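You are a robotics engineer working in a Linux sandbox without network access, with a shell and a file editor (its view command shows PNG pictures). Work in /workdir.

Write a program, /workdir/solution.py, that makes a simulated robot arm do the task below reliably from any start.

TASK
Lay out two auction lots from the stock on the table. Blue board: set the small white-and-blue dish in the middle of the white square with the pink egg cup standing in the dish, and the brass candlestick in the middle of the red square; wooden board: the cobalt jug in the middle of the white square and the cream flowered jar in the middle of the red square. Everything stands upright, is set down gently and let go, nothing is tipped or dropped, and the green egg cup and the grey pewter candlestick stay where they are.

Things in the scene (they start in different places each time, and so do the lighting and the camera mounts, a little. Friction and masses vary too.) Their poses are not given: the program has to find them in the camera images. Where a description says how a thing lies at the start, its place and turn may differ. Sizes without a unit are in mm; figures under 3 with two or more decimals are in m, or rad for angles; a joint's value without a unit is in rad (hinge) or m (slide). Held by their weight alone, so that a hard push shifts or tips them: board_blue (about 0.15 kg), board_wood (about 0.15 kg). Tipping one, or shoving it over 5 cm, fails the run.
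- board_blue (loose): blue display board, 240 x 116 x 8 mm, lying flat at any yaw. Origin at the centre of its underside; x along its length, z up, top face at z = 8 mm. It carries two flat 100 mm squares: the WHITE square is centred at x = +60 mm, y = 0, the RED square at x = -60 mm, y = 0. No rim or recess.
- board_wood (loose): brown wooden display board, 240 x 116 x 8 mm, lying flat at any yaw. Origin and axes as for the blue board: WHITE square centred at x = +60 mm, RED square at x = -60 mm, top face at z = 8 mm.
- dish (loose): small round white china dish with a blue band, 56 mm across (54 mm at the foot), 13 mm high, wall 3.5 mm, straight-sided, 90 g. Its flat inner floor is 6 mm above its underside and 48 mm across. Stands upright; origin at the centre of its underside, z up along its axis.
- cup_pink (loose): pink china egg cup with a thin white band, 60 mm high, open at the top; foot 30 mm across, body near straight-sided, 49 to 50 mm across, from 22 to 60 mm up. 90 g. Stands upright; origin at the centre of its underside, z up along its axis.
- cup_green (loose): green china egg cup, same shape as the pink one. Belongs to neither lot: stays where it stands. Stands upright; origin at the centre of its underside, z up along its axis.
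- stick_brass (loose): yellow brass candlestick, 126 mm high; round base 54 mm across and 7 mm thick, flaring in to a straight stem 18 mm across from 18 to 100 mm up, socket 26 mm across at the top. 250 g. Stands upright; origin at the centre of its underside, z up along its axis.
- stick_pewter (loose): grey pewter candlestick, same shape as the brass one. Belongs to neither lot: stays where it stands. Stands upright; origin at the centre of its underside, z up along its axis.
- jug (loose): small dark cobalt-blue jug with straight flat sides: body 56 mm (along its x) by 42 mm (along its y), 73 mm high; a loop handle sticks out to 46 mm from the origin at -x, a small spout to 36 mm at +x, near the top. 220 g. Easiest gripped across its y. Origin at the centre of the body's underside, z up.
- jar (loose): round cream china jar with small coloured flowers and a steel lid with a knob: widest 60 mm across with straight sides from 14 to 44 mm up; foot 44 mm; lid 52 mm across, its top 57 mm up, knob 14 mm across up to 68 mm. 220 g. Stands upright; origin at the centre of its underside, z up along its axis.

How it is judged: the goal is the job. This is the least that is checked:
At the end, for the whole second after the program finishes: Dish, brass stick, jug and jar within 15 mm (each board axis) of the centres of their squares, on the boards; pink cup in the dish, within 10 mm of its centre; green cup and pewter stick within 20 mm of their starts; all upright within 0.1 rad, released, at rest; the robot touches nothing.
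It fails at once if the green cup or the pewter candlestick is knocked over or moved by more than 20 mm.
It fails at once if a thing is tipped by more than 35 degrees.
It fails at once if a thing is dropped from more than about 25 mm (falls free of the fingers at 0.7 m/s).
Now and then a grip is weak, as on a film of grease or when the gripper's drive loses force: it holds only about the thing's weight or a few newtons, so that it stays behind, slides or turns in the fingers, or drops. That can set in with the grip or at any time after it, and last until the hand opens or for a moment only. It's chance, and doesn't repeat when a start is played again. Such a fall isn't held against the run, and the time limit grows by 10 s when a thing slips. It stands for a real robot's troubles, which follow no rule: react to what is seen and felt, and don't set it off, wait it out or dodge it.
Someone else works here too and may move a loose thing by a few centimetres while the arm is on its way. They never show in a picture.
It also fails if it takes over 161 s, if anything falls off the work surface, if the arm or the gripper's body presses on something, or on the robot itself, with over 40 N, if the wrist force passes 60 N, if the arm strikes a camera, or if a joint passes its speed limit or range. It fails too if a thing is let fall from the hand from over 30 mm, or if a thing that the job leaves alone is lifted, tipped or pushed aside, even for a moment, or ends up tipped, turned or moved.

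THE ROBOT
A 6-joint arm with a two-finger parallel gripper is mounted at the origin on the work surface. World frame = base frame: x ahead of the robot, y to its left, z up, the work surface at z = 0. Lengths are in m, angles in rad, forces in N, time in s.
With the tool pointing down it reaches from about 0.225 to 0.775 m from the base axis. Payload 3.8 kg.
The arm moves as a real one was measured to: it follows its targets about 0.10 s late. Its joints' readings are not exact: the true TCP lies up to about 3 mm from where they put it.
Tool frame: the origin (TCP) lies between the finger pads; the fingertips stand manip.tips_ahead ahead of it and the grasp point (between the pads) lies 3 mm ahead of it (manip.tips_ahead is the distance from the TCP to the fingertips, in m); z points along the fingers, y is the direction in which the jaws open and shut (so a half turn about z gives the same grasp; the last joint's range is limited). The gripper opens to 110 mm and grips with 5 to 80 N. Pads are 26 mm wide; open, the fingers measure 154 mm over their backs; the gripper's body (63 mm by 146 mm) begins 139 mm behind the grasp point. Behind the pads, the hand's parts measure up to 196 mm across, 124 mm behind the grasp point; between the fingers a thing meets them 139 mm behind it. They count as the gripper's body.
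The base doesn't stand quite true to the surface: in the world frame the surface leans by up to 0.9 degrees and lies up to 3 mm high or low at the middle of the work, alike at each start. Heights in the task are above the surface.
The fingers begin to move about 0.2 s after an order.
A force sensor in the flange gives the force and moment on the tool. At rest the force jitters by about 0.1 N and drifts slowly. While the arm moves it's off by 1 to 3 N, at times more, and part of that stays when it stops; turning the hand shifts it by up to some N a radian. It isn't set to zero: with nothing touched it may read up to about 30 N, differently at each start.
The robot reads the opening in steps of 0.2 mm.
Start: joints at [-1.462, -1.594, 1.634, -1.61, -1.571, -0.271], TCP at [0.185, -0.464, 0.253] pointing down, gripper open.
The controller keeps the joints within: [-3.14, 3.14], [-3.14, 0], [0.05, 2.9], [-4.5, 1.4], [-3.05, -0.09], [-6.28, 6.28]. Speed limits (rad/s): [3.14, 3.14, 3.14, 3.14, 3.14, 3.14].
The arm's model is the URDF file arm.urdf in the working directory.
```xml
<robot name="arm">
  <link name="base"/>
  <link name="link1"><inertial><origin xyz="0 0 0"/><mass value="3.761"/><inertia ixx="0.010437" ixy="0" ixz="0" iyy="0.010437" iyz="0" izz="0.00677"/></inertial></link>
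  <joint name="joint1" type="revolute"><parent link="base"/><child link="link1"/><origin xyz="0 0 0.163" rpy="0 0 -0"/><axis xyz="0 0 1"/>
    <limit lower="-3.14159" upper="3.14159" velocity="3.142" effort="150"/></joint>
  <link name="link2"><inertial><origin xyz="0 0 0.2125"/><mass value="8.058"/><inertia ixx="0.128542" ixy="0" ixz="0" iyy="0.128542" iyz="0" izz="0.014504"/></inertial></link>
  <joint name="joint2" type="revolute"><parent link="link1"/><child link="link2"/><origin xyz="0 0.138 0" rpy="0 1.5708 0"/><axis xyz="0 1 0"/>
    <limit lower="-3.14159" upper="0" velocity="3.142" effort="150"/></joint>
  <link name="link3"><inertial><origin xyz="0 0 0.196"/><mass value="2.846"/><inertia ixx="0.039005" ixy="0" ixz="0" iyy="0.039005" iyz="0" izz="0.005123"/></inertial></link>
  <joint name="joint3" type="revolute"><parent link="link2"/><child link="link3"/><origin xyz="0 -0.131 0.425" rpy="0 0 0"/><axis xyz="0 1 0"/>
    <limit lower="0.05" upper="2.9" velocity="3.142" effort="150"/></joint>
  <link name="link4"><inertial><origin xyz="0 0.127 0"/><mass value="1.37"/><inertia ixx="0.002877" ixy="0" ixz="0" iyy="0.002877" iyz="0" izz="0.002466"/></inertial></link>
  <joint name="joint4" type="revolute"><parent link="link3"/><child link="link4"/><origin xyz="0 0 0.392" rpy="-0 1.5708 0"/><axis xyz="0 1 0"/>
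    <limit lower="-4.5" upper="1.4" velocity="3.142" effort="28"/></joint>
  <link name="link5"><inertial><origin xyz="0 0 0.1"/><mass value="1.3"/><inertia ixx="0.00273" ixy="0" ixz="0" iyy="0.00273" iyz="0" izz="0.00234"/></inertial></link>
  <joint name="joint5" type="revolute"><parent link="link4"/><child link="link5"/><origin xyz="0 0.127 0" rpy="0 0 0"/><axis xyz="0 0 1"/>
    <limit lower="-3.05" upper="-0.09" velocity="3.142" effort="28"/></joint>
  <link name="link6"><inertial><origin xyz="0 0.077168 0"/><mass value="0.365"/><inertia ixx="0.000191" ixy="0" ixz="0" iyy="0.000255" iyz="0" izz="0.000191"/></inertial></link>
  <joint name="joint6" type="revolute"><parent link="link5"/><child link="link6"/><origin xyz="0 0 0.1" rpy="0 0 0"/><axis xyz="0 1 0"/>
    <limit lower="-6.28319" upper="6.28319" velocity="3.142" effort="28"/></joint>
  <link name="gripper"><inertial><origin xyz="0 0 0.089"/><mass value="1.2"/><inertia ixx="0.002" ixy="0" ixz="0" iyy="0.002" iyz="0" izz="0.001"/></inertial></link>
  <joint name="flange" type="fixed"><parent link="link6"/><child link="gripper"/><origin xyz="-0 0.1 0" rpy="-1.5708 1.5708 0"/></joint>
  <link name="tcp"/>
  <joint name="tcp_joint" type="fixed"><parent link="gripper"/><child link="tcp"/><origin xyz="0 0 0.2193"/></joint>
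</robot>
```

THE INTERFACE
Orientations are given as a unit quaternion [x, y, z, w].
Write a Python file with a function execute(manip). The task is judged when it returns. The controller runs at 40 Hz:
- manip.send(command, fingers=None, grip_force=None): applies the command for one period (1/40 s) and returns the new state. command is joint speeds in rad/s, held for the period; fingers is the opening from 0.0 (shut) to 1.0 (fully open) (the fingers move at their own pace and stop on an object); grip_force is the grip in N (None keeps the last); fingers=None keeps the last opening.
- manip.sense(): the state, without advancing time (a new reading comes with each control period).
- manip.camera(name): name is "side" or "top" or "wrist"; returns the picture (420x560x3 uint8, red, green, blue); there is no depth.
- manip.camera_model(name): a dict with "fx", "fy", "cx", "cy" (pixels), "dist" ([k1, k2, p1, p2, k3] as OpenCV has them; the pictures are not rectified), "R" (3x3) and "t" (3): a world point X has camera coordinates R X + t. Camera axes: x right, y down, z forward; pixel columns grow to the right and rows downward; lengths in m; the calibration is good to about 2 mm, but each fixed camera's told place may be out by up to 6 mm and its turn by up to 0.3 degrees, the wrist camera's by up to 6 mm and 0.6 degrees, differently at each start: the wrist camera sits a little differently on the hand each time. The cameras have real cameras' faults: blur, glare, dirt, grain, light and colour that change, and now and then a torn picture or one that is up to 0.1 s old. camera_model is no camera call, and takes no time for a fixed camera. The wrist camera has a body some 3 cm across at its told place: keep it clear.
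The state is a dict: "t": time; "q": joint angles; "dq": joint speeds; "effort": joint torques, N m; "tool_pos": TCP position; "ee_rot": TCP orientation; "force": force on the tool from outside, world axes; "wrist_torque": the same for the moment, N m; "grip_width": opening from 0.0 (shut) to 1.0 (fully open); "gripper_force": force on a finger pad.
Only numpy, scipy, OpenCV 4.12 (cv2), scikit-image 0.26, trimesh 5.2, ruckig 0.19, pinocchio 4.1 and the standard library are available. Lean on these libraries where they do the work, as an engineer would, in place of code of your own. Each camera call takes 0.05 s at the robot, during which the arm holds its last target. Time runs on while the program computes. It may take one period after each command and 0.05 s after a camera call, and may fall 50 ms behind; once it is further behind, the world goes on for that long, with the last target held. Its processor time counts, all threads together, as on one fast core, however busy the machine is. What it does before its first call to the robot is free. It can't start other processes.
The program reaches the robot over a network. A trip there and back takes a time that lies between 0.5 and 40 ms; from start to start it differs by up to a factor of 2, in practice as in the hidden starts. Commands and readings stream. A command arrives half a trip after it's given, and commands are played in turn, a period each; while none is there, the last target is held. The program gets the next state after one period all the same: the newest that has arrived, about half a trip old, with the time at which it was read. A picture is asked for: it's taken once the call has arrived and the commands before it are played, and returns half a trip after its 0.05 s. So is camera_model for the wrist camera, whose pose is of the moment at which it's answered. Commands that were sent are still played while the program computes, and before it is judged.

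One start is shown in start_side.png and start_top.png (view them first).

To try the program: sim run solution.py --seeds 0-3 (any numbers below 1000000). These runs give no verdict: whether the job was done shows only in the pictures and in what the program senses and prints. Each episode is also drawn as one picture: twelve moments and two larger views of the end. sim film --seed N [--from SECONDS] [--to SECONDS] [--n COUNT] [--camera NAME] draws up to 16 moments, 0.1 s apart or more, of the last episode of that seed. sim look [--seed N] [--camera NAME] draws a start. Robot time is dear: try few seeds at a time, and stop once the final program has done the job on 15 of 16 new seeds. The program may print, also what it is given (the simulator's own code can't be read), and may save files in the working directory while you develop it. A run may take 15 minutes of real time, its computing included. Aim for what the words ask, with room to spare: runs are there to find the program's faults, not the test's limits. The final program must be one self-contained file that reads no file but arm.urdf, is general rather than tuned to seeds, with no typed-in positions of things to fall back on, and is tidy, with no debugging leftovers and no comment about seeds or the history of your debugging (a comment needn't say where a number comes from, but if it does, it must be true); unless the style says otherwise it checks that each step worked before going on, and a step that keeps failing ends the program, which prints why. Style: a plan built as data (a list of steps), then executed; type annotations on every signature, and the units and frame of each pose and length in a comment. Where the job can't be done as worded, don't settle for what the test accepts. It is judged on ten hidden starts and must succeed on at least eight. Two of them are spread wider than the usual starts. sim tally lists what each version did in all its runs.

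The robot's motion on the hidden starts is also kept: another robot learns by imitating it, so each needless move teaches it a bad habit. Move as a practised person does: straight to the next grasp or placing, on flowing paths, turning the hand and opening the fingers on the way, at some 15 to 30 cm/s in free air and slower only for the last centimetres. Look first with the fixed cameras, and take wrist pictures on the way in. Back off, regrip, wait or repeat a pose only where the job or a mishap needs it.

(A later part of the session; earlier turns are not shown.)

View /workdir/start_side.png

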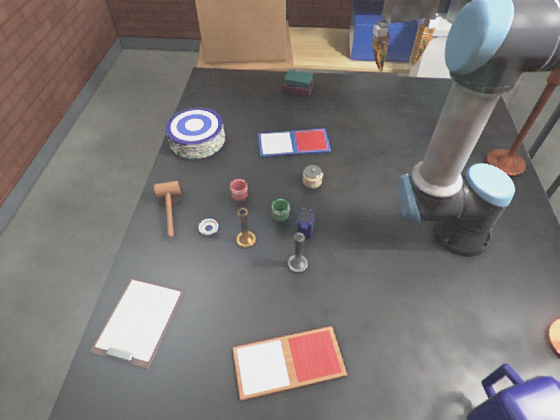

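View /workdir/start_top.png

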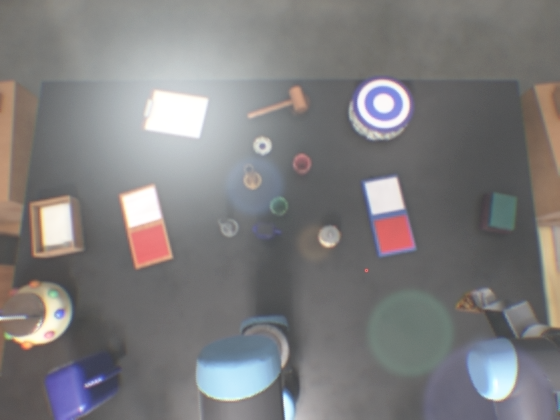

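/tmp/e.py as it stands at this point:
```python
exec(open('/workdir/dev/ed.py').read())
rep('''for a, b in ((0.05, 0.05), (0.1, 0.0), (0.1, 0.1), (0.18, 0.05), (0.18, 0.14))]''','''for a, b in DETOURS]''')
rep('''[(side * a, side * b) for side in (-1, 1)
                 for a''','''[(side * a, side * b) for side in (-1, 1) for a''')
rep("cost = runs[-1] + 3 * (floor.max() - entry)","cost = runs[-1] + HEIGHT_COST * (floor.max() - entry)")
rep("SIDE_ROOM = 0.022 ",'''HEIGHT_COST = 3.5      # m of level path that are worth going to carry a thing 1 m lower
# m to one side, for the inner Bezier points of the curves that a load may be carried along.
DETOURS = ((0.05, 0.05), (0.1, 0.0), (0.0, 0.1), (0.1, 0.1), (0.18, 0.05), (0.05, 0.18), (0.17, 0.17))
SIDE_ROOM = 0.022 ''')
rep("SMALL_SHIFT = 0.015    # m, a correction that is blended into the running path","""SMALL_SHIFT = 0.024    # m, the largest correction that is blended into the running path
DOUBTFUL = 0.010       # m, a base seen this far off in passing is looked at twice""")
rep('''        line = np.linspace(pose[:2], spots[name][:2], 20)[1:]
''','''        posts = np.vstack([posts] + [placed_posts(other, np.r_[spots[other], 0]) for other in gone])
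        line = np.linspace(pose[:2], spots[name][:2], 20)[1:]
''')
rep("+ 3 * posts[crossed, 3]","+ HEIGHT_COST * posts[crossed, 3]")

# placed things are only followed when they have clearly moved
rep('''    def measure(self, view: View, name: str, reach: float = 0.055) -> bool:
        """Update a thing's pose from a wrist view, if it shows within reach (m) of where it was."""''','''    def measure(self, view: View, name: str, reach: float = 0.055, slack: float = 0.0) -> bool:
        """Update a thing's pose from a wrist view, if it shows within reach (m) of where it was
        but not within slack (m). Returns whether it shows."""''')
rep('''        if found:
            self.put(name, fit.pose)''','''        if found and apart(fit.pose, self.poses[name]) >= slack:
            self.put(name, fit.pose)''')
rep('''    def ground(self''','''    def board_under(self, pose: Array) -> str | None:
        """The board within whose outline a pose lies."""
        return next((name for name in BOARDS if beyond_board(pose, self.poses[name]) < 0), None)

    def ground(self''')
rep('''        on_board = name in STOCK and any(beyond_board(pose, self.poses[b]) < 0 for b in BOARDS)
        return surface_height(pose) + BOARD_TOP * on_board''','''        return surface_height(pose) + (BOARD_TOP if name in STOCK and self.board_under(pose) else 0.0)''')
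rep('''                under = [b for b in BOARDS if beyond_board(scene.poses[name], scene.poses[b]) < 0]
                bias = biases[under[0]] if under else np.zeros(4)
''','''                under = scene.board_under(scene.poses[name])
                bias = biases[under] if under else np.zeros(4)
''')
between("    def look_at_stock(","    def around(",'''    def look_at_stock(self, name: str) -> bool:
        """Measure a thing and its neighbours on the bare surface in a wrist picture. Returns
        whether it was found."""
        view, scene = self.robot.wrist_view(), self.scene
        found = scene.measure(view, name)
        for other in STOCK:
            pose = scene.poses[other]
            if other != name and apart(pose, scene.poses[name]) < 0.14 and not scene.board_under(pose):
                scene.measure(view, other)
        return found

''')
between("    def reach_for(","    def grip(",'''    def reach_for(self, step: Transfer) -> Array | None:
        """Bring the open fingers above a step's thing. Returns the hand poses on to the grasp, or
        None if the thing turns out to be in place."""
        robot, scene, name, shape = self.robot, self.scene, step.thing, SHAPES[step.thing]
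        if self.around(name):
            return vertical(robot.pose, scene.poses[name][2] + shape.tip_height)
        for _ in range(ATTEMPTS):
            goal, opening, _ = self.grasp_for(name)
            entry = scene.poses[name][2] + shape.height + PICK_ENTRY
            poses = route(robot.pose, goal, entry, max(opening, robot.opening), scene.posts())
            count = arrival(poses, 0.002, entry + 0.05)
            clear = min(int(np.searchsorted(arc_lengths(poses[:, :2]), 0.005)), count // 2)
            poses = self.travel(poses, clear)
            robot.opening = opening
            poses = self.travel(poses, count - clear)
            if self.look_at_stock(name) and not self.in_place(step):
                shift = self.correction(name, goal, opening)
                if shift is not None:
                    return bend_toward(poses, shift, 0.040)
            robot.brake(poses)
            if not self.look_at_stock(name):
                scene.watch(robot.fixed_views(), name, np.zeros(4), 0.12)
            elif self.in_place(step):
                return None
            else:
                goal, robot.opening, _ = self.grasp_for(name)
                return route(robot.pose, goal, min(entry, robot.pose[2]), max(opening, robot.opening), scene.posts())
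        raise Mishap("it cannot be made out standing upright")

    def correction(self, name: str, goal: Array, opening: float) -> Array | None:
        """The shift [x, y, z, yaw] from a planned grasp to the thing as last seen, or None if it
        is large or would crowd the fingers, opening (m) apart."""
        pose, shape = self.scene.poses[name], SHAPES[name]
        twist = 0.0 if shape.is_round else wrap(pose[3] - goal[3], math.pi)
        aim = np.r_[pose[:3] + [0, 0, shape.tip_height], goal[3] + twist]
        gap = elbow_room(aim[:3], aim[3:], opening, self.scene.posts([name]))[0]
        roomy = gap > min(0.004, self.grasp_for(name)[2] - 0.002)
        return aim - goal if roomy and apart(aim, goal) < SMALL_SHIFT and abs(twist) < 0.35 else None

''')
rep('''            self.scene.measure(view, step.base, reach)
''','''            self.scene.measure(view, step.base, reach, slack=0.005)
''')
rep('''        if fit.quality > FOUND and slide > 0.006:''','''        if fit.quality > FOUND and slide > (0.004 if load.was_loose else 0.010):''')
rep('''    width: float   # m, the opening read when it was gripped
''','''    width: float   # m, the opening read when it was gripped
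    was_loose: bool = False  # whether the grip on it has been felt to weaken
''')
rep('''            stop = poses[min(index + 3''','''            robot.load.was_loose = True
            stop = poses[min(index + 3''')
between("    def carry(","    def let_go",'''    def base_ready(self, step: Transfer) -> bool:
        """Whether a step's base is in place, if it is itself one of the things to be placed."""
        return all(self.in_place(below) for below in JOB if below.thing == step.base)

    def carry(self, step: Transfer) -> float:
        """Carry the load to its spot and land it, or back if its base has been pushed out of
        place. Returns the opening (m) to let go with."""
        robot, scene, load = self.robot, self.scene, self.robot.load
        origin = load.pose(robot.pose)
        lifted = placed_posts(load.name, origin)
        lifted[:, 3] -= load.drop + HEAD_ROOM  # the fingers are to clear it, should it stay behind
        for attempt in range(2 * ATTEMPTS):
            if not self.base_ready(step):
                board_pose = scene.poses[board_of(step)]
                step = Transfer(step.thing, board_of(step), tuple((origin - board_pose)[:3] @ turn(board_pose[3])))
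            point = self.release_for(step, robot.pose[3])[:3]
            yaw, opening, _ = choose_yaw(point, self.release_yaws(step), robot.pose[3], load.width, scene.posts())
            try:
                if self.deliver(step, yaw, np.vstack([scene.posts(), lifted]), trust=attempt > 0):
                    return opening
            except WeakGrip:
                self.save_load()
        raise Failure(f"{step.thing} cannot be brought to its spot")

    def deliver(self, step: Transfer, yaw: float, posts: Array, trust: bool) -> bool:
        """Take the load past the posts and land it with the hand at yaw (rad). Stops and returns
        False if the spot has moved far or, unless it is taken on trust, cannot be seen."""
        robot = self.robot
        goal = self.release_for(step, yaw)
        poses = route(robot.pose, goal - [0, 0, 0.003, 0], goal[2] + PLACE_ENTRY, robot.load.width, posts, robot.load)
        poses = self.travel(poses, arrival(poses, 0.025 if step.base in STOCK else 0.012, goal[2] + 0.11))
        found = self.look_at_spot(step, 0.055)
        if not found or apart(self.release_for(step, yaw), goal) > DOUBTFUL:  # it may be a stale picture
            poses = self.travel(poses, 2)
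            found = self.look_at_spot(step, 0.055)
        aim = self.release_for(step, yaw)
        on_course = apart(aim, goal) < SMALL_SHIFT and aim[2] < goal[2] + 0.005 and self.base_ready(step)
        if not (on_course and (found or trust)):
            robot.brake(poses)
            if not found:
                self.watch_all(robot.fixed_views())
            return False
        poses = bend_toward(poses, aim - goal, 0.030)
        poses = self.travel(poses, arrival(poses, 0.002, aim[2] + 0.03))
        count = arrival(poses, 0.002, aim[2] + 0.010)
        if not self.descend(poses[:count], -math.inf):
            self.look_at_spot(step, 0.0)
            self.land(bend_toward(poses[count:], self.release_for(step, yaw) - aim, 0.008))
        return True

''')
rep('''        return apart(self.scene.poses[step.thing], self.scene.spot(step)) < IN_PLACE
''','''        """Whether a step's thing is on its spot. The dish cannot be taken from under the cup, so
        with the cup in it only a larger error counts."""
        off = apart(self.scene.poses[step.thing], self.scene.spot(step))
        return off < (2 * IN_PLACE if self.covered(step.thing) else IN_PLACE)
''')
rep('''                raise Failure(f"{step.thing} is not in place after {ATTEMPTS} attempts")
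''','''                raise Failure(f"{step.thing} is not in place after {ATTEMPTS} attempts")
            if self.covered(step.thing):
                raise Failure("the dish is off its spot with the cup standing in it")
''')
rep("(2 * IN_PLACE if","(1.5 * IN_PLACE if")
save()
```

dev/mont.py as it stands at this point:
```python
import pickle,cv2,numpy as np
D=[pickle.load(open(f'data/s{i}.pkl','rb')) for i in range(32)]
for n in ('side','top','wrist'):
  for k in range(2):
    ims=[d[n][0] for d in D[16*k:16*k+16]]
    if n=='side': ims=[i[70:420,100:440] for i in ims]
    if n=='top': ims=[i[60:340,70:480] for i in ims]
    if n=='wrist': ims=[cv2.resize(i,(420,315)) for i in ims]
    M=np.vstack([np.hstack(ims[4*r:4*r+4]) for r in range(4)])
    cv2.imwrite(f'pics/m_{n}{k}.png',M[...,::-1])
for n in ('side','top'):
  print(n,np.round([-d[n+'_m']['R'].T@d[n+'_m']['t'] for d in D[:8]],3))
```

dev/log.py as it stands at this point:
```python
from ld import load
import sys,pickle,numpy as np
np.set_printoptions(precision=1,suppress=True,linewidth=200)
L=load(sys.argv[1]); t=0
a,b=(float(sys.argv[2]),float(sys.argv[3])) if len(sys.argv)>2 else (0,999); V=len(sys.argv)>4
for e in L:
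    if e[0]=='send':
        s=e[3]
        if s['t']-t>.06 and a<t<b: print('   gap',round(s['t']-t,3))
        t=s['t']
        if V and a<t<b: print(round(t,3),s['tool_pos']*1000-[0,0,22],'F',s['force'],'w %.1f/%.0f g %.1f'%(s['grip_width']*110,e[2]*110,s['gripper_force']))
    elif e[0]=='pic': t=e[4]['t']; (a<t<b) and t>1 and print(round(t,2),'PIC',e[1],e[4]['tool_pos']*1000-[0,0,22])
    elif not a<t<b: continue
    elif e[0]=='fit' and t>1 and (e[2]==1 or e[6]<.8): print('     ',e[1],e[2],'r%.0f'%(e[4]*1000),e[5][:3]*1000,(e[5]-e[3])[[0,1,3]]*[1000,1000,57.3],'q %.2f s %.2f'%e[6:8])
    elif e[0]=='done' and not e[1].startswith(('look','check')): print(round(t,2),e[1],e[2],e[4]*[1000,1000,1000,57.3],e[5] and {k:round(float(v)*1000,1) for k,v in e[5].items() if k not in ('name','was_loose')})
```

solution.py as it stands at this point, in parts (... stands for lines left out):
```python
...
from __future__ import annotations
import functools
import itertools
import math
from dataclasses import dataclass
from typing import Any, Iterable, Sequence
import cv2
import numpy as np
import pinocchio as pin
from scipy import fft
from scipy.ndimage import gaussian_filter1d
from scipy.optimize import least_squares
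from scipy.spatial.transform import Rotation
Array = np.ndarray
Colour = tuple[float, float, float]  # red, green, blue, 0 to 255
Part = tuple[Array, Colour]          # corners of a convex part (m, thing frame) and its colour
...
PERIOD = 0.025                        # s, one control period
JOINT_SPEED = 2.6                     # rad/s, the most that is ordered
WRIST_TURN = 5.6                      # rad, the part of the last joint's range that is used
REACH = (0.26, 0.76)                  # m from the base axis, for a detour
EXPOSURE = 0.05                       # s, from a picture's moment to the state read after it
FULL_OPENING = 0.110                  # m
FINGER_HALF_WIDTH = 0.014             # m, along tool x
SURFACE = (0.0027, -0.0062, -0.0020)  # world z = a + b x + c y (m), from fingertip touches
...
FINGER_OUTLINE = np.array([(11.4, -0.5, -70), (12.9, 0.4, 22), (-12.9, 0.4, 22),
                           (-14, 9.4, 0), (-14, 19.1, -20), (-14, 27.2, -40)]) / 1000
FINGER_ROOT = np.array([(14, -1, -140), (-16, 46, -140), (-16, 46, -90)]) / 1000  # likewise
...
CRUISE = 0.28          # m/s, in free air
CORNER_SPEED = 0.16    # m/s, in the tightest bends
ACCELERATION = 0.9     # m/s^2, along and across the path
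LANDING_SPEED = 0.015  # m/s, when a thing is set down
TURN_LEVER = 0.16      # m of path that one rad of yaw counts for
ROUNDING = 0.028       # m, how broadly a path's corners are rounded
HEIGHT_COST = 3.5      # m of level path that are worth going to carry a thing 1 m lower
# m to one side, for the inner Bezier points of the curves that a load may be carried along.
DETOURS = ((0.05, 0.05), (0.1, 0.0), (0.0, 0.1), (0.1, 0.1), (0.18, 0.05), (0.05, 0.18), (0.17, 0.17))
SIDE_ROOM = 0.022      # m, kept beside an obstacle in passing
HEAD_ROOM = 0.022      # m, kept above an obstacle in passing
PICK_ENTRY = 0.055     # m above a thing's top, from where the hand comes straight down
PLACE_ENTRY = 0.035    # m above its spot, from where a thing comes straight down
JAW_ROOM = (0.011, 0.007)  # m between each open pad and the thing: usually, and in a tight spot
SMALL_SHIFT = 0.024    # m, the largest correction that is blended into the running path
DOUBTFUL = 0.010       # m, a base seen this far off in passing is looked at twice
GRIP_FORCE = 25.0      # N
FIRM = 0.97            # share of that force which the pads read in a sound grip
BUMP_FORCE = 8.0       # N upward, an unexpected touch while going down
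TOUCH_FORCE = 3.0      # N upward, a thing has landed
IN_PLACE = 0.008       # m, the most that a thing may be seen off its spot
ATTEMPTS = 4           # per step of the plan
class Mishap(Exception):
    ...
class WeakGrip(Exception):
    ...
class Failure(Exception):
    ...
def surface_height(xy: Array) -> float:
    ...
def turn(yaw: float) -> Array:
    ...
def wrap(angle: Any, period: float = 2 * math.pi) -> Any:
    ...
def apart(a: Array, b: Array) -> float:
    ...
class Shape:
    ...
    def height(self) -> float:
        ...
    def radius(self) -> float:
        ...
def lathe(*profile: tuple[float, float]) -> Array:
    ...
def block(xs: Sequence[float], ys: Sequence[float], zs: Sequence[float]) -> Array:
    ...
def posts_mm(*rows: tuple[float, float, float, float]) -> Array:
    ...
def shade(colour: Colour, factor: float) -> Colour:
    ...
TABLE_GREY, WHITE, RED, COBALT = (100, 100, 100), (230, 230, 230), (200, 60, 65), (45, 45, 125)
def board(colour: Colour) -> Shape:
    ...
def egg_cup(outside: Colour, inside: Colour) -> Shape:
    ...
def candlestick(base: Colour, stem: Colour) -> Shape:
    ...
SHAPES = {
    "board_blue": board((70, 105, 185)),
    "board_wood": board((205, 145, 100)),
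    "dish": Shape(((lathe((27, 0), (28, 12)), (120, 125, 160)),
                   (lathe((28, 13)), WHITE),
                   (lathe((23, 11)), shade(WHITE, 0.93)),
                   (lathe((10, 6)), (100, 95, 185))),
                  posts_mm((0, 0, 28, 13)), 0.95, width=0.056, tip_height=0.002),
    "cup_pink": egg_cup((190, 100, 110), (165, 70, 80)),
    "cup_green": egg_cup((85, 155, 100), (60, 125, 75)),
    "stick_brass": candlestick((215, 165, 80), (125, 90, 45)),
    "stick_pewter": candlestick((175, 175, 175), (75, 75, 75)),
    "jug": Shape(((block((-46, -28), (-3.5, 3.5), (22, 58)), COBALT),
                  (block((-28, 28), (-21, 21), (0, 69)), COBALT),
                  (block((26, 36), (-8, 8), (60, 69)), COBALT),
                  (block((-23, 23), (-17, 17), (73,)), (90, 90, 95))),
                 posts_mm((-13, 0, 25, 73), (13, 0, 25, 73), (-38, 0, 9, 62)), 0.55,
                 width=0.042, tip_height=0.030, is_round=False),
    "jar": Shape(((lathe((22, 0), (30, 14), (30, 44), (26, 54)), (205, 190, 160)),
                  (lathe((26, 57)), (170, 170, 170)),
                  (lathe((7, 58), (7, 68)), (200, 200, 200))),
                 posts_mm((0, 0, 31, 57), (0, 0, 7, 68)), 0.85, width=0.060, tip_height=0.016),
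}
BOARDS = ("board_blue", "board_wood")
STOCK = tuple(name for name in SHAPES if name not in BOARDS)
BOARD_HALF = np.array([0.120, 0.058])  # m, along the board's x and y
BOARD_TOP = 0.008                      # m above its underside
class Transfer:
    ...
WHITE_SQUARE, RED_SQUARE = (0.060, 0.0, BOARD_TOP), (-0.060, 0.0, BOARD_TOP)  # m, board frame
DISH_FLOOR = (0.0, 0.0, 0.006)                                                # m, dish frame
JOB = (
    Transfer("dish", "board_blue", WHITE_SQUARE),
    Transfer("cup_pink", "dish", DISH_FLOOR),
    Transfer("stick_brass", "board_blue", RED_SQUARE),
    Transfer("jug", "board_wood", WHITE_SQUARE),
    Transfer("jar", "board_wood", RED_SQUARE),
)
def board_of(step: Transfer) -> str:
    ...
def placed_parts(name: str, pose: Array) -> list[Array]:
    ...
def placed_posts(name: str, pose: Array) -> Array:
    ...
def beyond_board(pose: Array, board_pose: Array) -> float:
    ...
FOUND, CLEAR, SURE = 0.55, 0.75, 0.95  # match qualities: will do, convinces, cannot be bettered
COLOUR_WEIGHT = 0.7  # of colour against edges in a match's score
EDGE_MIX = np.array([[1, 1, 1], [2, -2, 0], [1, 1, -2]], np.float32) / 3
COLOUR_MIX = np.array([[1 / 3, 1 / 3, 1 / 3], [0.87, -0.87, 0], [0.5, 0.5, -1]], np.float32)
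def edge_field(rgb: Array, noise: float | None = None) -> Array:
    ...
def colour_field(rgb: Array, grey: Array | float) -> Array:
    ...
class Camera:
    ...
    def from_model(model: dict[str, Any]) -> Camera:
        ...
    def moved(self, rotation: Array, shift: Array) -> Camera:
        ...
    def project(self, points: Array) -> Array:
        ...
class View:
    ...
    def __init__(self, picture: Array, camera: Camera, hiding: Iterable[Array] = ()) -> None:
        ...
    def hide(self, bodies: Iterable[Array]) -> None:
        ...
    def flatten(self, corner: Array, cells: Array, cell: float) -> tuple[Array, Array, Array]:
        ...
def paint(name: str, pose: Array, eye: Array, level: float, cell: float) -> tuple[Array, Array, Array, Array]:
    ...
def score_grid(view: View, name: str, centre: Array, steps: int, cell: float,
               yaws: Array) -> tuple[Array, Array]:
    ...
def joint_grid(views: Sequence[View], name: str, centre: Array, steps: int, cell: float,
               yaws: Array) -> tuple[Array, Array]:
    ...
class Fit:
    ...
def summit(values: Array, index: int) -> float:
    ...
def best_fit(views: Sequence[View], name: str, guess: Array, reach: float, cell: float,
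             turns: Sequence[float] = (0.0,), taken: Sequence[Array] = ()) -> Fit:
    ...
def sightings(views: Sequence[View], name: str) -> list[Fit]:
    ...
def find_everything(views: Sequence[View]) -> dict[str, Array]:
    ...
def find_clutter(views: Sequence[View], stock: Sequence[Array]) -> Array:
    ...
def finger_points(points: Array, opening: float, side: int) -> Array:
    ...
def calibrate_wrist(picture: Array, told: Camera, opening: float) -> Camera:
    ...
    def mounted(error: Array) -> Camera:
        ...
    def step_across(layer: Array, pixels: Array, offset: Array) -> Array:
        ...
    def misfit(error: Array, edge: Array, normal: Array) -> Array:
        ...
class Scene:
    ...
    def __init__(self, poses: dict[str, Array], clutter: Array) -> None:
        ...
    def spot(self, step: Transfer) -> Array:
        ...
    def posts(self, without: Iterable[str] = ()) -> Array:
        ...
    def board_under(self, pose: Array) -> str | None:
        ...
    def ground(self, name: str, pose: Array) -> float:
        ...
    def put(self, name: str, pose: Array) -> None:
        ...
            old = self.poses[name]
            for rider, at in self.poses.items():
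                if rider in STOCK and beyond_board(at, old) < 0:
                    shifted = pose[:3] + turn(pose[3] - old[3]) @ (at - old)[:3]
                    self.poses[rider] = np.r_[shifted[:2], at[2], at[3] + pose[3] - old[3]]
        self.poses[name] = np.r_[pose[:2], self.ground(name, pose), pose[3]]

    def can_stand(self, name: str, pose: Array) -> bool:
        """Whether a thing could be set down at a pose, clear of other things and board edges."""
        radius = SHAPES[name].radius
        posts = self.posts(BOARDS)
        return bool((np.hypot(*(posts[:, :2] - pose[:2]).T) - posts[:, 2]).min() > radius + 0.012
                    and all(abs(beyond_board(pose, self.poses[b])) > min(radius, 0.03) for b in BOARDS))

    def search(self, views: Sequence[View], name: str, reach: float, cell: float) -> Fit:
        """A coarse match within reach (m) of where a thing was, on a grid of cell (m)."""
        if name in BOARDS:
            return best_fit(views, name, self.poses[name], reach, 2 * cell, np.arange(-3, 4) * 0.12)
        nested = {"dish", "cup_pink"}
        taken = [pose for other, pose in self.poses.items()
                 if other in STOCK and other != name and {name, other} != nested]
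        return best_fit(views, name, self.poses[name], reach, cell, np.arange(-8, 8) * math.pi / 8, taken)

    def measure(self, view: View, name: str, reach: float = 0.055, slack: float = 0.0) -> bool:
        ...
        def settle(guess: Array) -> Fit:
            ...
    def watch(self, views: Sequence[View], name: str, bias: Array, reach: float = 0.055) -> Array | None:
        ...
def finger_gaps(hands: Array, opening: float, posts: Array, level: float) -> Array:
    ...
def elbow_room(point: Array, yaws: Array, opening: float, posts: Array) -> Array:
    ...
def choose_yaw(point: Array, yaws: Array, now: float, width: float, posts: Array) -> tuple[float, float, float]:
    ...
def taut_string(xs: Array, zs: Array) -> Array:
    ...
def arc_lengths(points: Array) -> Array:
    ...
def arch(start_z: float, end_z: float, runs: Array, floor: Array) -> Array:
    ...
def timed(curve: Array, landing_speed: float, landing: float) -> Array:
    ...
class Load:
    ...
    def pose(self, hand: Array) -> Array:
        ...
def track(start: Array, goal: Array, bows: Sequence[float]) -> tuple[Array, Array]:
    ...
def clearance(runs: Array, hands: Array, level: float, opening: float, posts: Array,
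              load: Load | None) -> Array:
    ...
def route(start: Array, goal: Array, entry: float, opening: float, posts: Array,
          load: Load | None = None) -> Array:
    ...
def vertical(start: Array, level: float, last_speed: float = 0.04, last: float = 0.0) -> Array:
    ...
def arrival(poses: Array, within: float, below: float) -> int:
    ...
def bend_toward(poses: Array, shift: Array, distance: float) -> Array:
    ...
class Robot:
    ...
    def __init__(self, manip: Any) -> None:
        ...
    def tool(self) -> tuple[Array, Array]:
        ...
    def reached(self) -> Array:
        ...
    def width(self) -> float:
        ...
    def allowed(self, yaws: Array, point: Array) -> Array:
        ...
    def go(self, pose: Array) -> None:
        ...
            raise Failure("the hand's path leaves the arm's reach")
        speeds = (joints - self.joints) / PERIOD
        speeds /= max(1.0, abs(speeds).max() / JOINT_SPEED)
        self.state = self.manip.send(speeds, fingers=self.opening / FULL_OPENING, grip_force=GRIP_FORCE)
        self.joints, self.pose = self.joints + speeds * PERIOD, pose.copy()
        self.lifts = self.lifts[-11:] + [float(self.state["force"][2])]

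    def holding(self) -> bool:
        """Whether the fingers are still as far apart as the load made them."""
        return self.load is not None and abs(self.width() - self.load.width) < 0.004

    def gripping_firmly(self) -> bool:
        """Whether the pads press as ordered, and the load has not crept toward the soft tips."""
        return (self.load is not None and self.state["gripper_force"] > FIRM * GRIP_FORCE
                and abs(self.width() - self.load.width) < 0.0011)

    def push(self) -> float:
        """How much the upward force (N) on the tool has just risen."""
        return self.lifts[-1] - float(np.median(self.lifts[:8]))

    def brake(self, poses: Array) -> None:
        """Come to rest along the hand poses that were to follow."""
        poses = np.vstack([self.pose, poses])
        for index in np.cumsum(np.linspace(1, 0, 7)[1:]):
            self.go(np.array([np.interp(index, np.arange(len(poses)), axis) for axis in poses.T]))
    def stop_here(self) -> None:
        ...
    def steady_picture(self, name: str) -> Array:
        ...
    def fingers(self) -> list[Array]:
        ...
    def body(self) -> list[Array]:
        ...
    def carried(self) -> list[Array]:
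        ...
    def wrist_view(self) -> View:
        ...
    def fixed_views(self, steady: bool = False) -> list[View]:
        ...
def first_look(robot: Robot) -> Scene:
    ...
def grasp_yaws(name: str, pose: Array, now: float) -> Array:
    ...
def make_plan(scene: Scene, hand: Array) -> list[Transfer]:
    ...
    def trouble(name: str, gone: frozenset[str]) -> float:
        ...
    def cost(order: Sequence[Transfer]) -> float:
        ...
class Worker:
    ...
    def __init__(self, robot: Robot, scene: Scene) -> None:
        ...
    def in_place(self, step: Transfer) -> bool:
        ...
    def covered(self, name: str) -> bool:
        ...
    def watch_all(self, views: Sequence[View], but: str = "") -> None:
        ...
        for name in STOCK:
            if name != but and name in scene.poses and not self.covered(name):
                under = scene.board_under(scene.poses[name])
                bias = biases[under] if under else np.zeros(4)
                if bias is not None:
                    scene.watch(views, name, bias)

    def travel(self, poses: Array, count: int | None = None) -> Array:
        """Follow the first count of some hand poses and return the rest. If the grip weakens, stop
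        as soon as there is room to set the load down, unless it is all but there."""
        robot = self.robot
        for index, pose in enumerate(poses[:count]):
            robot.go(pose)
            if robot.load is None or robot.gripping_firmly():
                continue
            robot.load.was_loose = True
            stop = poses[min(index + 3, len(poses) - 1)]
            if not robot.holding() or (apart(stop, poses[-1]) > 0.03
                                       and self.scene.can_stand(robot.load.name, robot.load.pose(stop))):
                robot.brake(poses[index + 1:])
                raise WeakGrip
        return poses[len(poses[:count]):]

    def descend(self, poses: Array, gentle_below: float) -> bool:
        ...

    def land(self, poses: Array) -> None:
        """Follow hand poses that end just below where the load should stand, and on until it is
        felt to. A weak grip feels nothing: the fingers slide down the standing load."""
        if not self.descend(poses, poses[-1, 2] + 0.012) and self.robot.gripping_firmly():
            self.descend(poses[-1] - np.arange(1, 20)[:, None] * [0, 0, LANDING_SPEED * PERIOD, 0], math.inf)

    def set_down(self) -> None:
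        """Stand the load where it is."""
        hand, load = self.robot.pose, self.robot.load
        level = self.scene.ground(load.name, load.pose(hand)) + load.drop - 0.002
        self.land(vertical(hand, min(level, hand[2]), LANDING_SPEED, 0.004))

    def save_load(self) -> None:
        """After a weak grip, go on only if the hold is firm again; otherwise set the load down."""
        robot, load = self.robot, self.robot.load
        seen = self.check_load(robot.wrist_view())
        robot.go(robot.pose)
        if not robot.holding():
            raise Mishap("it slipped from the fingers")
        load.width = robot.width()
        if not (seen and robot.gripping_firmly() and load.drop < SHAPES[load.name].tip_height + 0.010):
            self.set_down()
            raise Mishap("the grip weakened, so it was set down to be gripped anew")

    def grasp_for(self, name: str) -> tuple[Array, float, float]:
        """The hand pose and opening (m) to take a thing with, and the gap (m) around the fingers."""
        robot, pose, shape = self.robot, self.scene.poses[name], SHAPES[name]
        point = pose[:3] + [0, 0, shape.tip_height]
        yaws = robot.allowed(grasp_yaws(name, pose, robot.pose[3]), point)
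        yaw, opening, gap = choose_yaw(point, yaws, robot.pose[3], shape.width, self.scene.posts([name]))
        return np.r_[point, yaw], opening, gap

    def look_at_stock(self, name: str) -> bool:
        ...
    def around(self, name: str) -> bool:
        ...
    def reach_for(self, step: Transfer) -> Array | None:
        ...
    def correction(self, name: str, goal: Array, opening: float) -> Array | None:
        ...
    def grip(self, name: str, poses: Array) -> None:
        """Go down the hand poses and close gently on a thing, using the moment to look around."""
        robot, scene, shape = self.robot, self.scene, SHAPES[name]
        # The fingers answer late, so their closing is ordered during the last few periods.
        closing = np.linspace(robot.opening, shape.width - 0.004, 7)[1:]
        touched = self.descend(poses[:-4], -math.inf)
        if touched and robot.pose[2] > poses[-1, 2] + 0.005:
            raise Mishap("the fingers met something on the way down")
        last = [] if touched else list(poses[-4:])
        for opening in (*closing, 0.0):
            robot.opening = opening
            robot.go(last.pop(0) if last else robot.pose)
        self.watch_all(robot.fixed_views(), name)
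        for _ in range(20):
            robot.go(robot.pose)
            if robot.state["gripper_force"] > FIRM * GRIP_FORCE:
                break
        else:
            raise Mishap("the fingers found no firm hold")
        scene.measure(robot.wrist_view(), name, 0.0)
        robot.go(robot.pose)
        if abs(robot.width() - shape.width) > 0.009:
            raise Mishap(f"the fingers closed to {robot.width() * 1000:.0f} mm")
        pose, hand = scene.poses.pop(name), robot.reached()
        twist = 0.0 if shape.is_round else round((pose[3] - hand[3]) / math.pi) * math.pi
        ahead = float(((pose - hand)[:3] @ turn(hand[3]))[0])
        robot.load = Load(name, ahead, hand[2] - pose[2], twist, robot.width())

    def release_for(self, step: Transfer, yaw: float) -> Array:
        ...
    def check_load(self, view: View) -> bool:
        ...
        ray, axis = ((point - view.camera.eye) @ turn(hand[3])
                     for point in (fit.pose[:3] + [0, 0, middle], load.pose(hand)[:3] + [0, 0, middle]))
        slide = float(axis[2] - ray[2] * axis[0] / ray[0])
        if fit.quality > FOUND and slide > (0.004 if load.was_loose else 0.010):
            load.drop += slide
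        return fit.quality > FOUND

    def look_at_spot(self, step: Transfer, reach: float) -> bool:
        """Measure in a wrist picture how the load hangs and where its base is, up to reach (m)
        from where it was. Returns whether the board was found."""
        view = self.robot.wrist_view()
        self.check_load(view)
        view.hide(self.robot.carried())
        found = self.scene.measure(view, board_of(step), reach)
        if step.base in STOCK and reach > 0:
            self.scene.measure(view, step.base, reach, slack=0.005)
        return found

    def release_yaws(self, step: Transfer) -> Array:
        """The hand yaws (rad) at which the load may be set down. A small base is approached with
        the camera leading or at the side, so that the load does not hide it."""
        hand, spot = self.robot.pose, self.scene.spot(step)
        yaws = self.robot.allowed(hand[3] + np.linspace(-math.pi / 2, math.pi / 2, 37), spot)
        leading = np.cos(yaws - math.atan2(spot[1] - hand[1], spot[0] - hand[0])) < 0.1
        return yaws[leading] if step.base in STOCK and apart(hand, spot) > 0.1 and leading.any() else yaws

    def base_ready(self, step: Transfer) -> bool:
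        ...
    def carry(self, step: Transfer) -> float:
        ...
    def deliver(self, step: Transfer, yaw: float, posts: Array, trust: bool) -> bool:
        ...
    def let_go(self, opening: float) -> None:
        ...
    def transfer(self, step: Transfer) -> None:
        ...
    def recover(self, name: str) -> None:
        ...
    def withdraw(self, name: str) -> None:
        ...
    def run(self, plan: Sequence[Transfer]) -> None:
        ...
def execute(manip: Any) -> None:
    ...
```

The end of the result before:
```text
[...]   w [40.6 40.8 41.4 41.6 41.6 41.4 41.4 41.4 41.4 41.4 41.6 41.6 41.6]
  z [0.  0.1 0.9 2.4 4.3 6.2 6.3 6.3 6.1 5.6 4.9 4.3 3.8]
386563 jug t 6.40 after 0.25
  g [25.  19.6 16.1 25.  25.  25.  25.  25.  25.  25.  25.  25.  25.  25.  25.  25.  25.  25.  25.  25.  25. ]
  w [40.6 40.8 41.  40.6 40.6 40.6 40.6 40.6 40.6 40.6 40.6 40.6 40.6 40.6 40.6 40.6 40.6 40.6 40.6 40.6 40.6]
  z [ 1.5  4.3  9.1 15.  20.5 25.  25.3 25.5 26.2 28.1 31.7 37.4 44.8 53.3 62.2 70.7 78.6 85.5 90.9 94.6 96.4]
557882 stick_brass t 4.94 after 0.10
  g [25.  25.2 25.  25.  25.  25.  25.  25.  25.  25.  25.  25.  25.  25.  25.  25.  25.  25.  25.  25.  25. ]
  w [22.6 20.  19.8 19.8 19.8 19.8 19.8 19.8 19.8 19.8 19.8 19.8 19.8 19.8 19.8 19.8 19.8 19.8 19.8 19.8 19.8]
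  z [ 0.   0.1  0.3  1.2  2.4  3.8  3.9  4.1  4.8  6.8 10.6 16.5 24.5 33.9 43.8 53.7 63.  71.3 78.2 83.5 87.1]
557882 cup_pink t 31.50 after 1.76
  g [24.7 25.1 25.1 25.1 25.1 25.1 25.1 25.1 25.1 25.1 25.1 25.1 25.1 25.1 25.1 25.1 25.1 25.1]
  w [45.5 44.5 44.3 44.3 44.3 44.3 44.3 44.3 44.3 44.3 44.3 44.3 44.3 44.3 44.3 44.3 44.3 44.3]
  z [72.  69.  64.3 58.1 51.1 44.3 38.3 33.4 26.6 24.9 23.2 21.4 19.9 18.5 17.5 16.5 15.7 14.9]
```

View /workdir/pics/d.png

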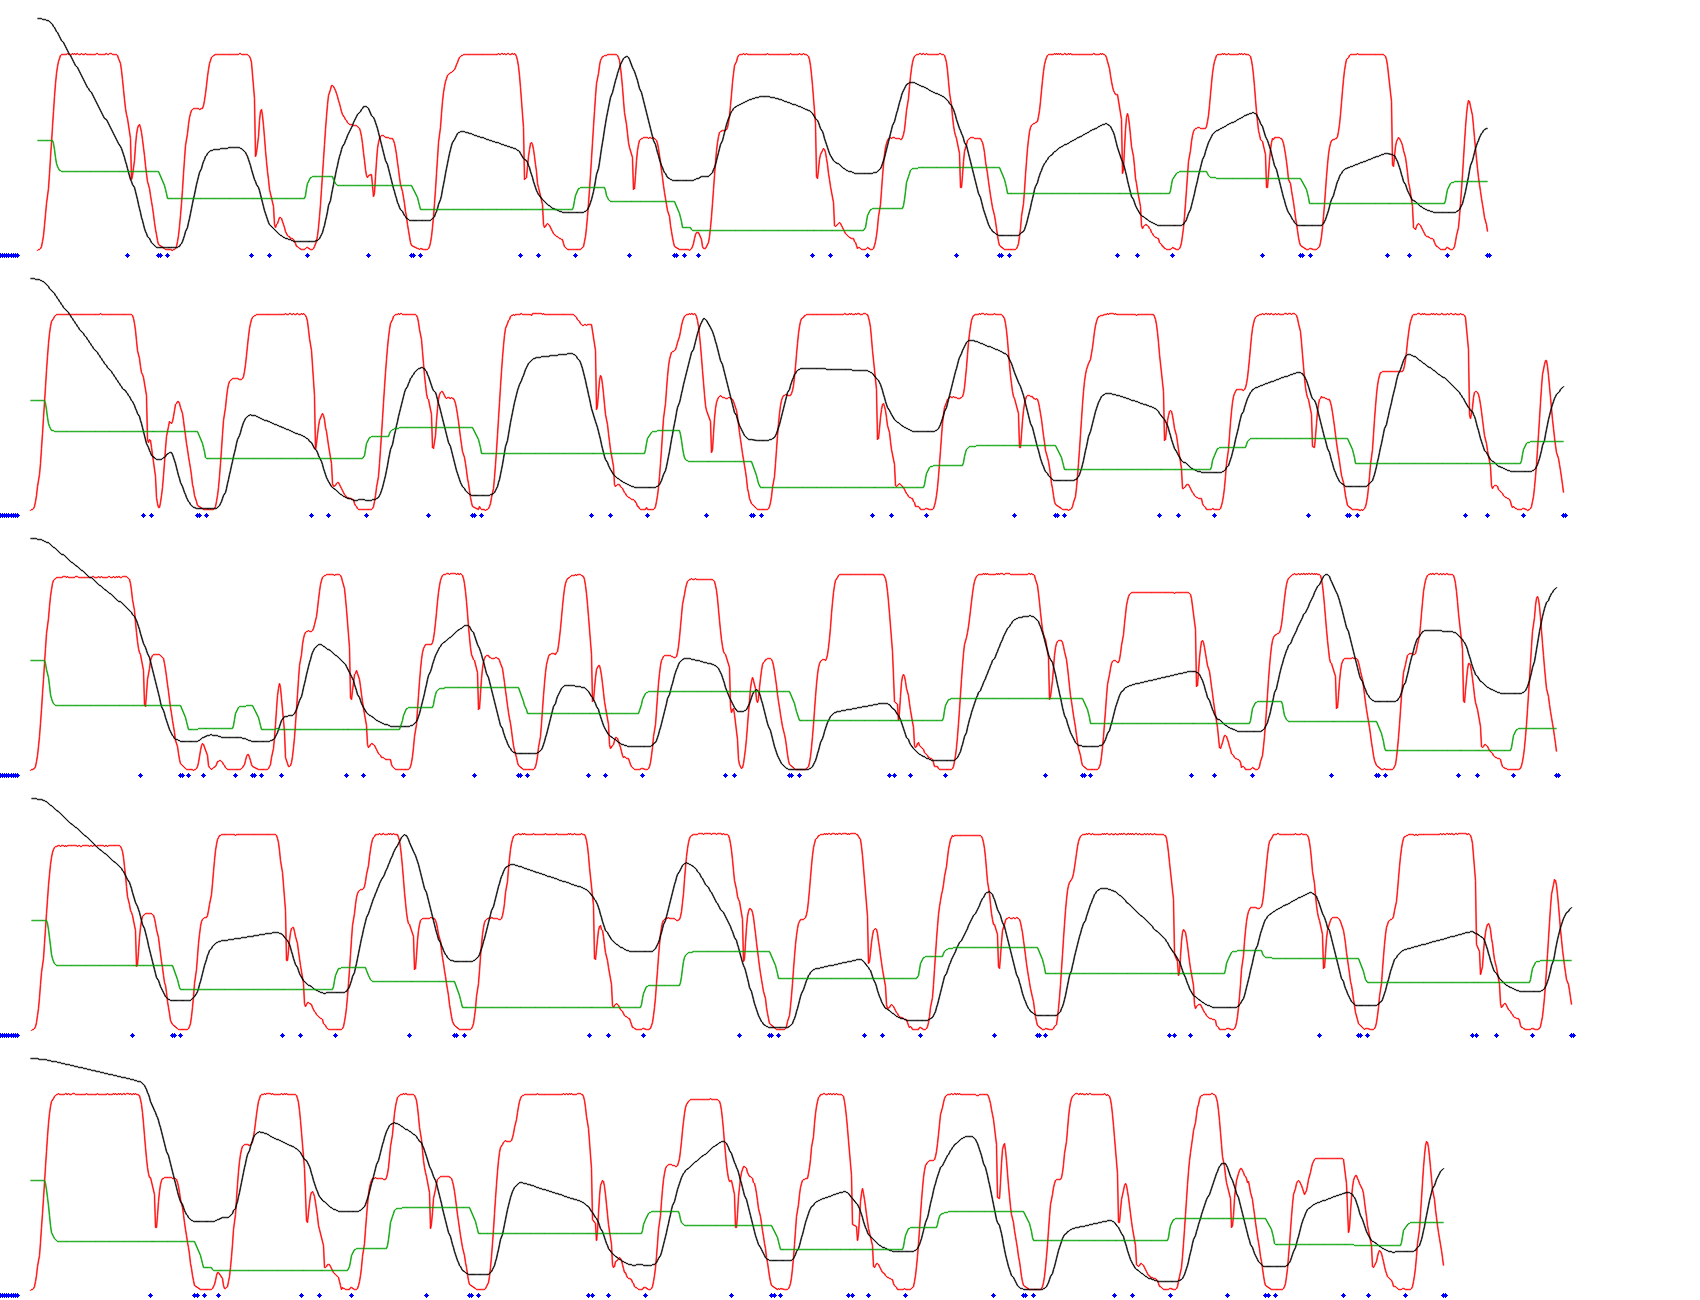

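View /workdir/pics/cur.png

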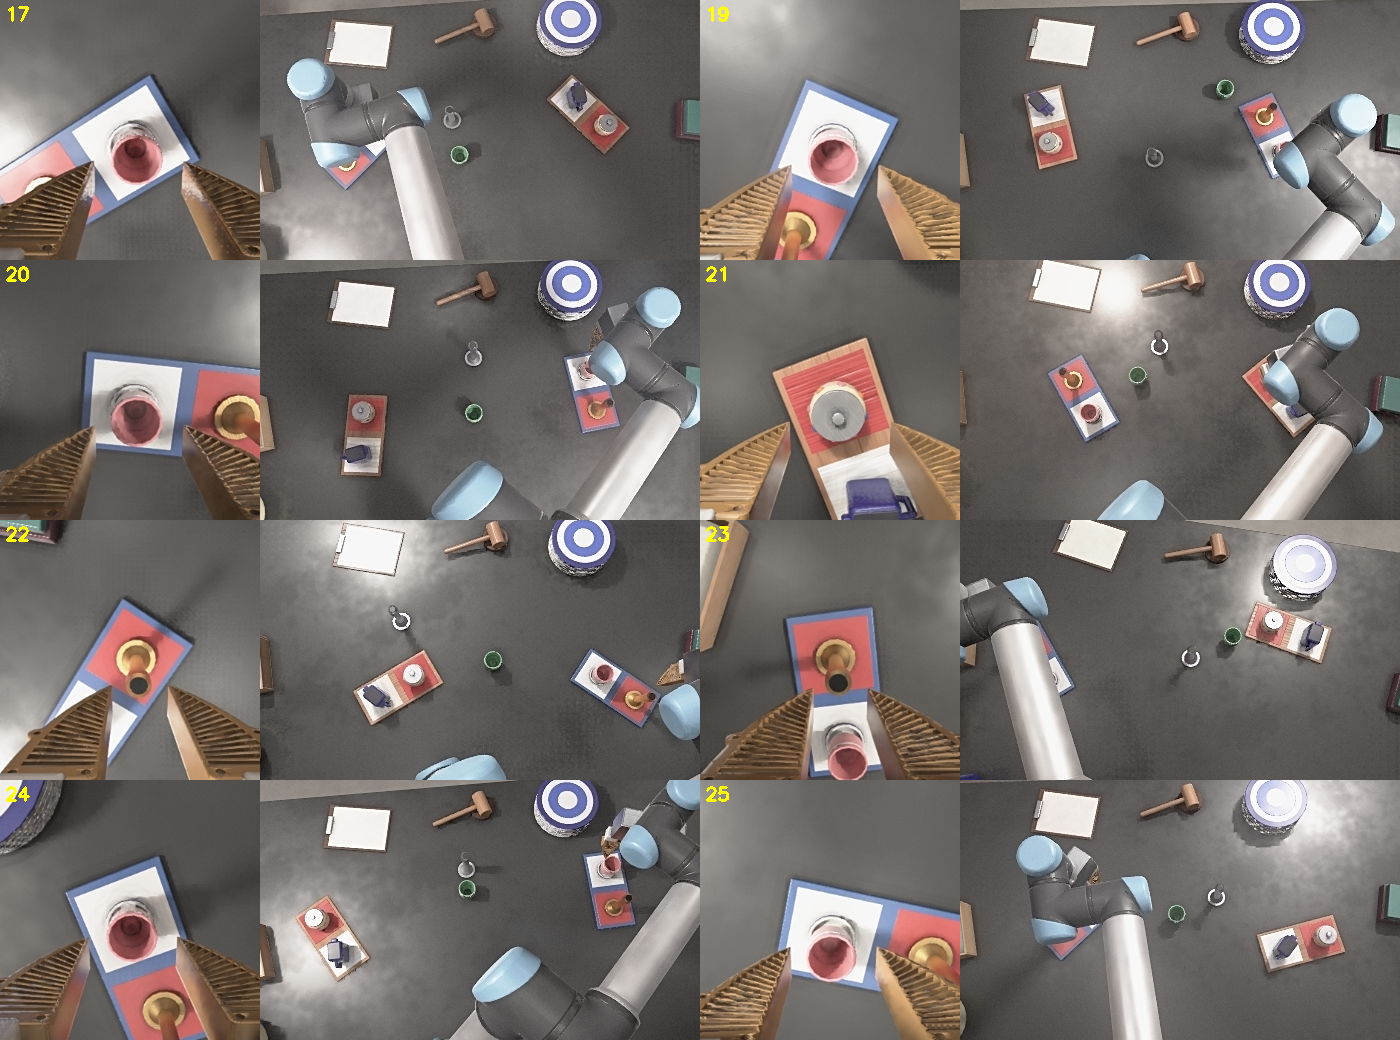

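```bash
cd /workdir; cat > /tmp/e.py <<'E'
exec(open('/workdir/dev/ed.py').read())
between("    def holding(","    def push(",'''    def holding(self) -> bool:
        """Whether something is still between the fingers."""
        return self.state["gripper_force"] > 2.0 and self.width() > 0.005 or self.load_width_kept()

    def load_width_kept(self) -> bool:
        """Whether the fingers are about as far apart as the load first made them."""
        return self.load is not None and abs(self.width() - self.load.width) < 0.004

    def gripping_firmly(self) -> bool:
        """Whether the pads press as ordered on the load where it was gripped."""
        return self.state["gripper_force"] > FIRM * GRIP_FORCE and self.load_width_kept()

''')
rep('''return self.state["gripper_force"] > 2.0 and self.width() > 0.005 or self''','''return (self.state["gripper_force"] > 2.0 and self.width() > 0.005) or self''')
rep('''    name: str
    ahead:''','''    name: str
    origin: Array  # the pose from which it was taken, world frame
    ahead:''')
rep("Load(name, ahead,","Load(name, pose, ahead,")
between("    def can_stand(","    def search(","")
rep('''    def travel(self''','''    def can_set_down(self, hand: Array) -> bool:
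        """Whether the load could be set down and let go straight below a hand pose: where it was
        taken from, or clear of other things and of the boards' edges."""
        scene, load = self.scene, self.robot.load
        pose, posts, radius = load.pose(hand), scene.posts(BOARDS), SHAPES[load.name].radius
        if apart(pose, load.origin) < 0.005:
            return True
        low = np.r_[hand[:2], scene.ground(load.name, pose) + load.drop]
        return bool((np.hypot(*(posts[:, :2] - pose[:2]).T) - posts[:, 2]).min() > radius + 0.008
                    and elbow_room(low, hand[3:], load.width + 2 * JAW_ROOM[0], scene.posts())[0] > 0.002
                    and all(abs(beyond_board(pose, scene.poses[b])) > min(radius, 0.03) for b in BOARDS))

    def travel(self''')
rep('''            if not robot.holding() or (apart(stop, poses[-1]) > 0.03
                                       and self.scene.can_stand(robot.load.name, robot.load.pose(stop))):''','''            if not robot.holding() or (apart(stop, poses[-1]) > 0.03 and self.can_set_down(stop)):''')
between("    def set_down(","    def grasp_for",'''    def save_load(self) -> None:
        """After a weak grip, set the load down, unless the hold is firm again or there is no room."""
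        robot, load = self.robot, self.robot.load
        seen = self.check_load(robot.wrist_view())
        robot.go(robot.pose)
        if not robot.holding():
            raise Mishap("it slipped from the fingers")
        sound = seen and robot.gripping_firmly() and load.drop < SHAPES[load.name].tip_height + 0.010
        if not sound and self.can_set_down(robot.pose):
            level = min(self.scene.ground(load.name, load.pose(robot.pose)) + load.drop - 0.002, robot.pose[2])
            # If it is not seen how it hangs, the landing may come at any height.
            self.land(vertical(robot.pose, level, *((LANDING_SPEED, 0.004) if seen else (0.03, 1.0))))
            raise Mishap("the grip weakened, so it was set down to be gripped anew")

''')
rep('''        origin = load.pose(robot.pose)
        lifted = placed_posts(load.name, origin)''','''        lifted = placed_posts(load.name, load.origin)''')
rep('''                step = Transfer(step.thing, board_of(step), tuple((origin - board_pose)[:3] @ turn(board_pose[3])))''','''                back = (load.origin - board_pose)[:3] @ turn(board_pose[3])  # m, board frame
                step = Transfer(step.thing, board_of(step), tuple(back))''')
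rep("PICK_ENTRY = 0.055","PICK_ENTRY = 0.066")
rep('''            count = arrival(poses, 0.002, entry + 0.05)
''','''            # The look waits until the lagging arm is on its way down, when a stale picture does no harm.
            count = min(arrival(poses, 0.002, entry + 0.05) + 5, len(poses) - 8)
''')
rep("bend_toward(poses, shift, 0.040)","bend_toward(poses, shift, 0.036)")
rep("return route(robot.pose, goal, min(entry, robot.pose[2]), max(opening, robot.opening), scene.posts())","return route(robot.pose, goal, top + 0.010, max(opening, robot.opening), scene.posts())")
rep('''            entry = scene.poses[name][2] + shape.height + PICK_ENTRY
            poses = route(robot.pose, goal, entry,''','''            top = scene.poses[name][2] + shape.height
            poses = route(robot.pose, goal, top + PICK_ENTRY,''')
rep("arrival(poses, 0.002, entry + 0.05)","arrival(poses, 0.002, top + PICK_ENTRY + 0.04)")
between("    def look_at_spot","    def release_yaws",'''    def look_at_spot(self, step: Transfer, in_passing: bool) -> bool:
        """Measure in a wrist picture how the load hangs and where its base is. A picture taken in
        passing only serves to find what has moved or is not yet well known. Returns whether the
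        board was found."""
        scene, view, name = self.scene, self.robot.wrist_view(), board_of(step)
        self.check_load(view)
        view.hide(self.robot.carried())
        if not in_passing:
            return scene.measure(view, name, 0.0)
        known = any(scene.board_under(pose) == name for other, pose in scene.poses.items() if other in STOCK)
        found = scene.measure(view, name, slack=DOUBTFUL if known else 0.0)
        if step.base in STOCK:
            scene.measure(view, step.base, slack=DOUBTFUL)
        return found

''')
s=s.replace("self.look_at_spot(step, 0.055)","self.look_at_spot(step, in_passing=True)").replace("self.look_at_spot(step, 0.0)","self.look_at_spot(step, in_passing=False)")
rep('''        count = arrival(poses, 0.002, aim[2] + 0.010)
''','''        rim = SHAPES[step.base].height - step.spot[2] if step.base in STOCK else 0.0  # m above the spot
        count = arrival(poses, 0.002, aim[2] + rim + 0.010)
''')
rep('''        poses = self.travel(poses, arrival(poses, 0.002, aim[2] + 0.03))
''','''        poses = self.travel(poses, arrival(poses, 0.002, aim[2] + 0.030))
''')
save()
E
python /tmp/e.py; sed -i 's/Load(n,0,/Load(n,S.poses[n],0,/' dev/t7.py; sed -i "s/not in ('name','was_loose')/not in ('name','was_loose','origin')/" dev/log.py
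cat > dev/t8.py <<'E'
import sys,pickle,time; sys.path.insert(0,'.')
from solution import *
cv2.setNumThreads(1); R=[]
for i in range(32):
    d=pickle.load(open(f'data/s{i}.pkl','rb'))
    V=[View(np.median(d[n],0).astype(np.uint8),Camera.from_model(d[n+'_m'])) for n in ('side','top')]
    P=find_everything(V)
    for v in V: v.hide(p for n,q in P.items() for p in placed_parts(n,q))
    S=Scene(P,find_clutter(V,[P[n] for n in STOCK])); hand=np.array([.185,-.46,.23,1.95]); o=[]
    for st in make_plan(S,hand):
        n=st.thing; sh=SHAPES[n]; pt=S.poses[n][:3]+[0,0,sh.tip_height]
        yaw,op,gap=choose_yaw(pt,grasp_yaws(n,S.poses[n],hand[3]),hand[3],sh.width,S.posts([n])); g=np.r_[pt,yaw]
        L=Load(n,S.poses[n],0,sh.tip_height,0,sh.width); lifted=placed_posts(n,S.poses.pop(n)); lifted[:,3]-=L.drop+HEAD_ROOM; hand=np.r_[S.spot(st)+[0,0,L.drop],yaw]
        t=time.process_time(); p=route(g,hand,hand[2]+PLACE_ENTRY,sh.width,np.vstack([S.posts(),lifted]),L); t=time.process_time()-t; S.put(n,L.pose(hand))
        R.append((gap*1000,(op-sh.width)*500,(p[:,2].max()-L.drop)*1000,arc_lengths(p[:,:2])[-1]/apart(g,hand),t*1000))
np.set_printoptions(precision=2,suppress=True); print('gap jaw peak detour ms'); print(np.quantile(R,[0,.02,.1,.5,.9,1],axis=0))
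E
OMP_NUM_THREADS=1 python dev/t8.py
```

```text
gap jaw peak detour ms
[[  16.2    11.     61.01    1.      1.26]
 [  22.35   11.     64.76    1.      1.95]
 [  25.36   11.     66.9     1.      2.76]
 [  47.88   11.     71.65    1.02    8.97]
 [1000.     11.    103.96    1.09   21.52]
 [1000.     11.    166.71    1.39   63.47]]
```

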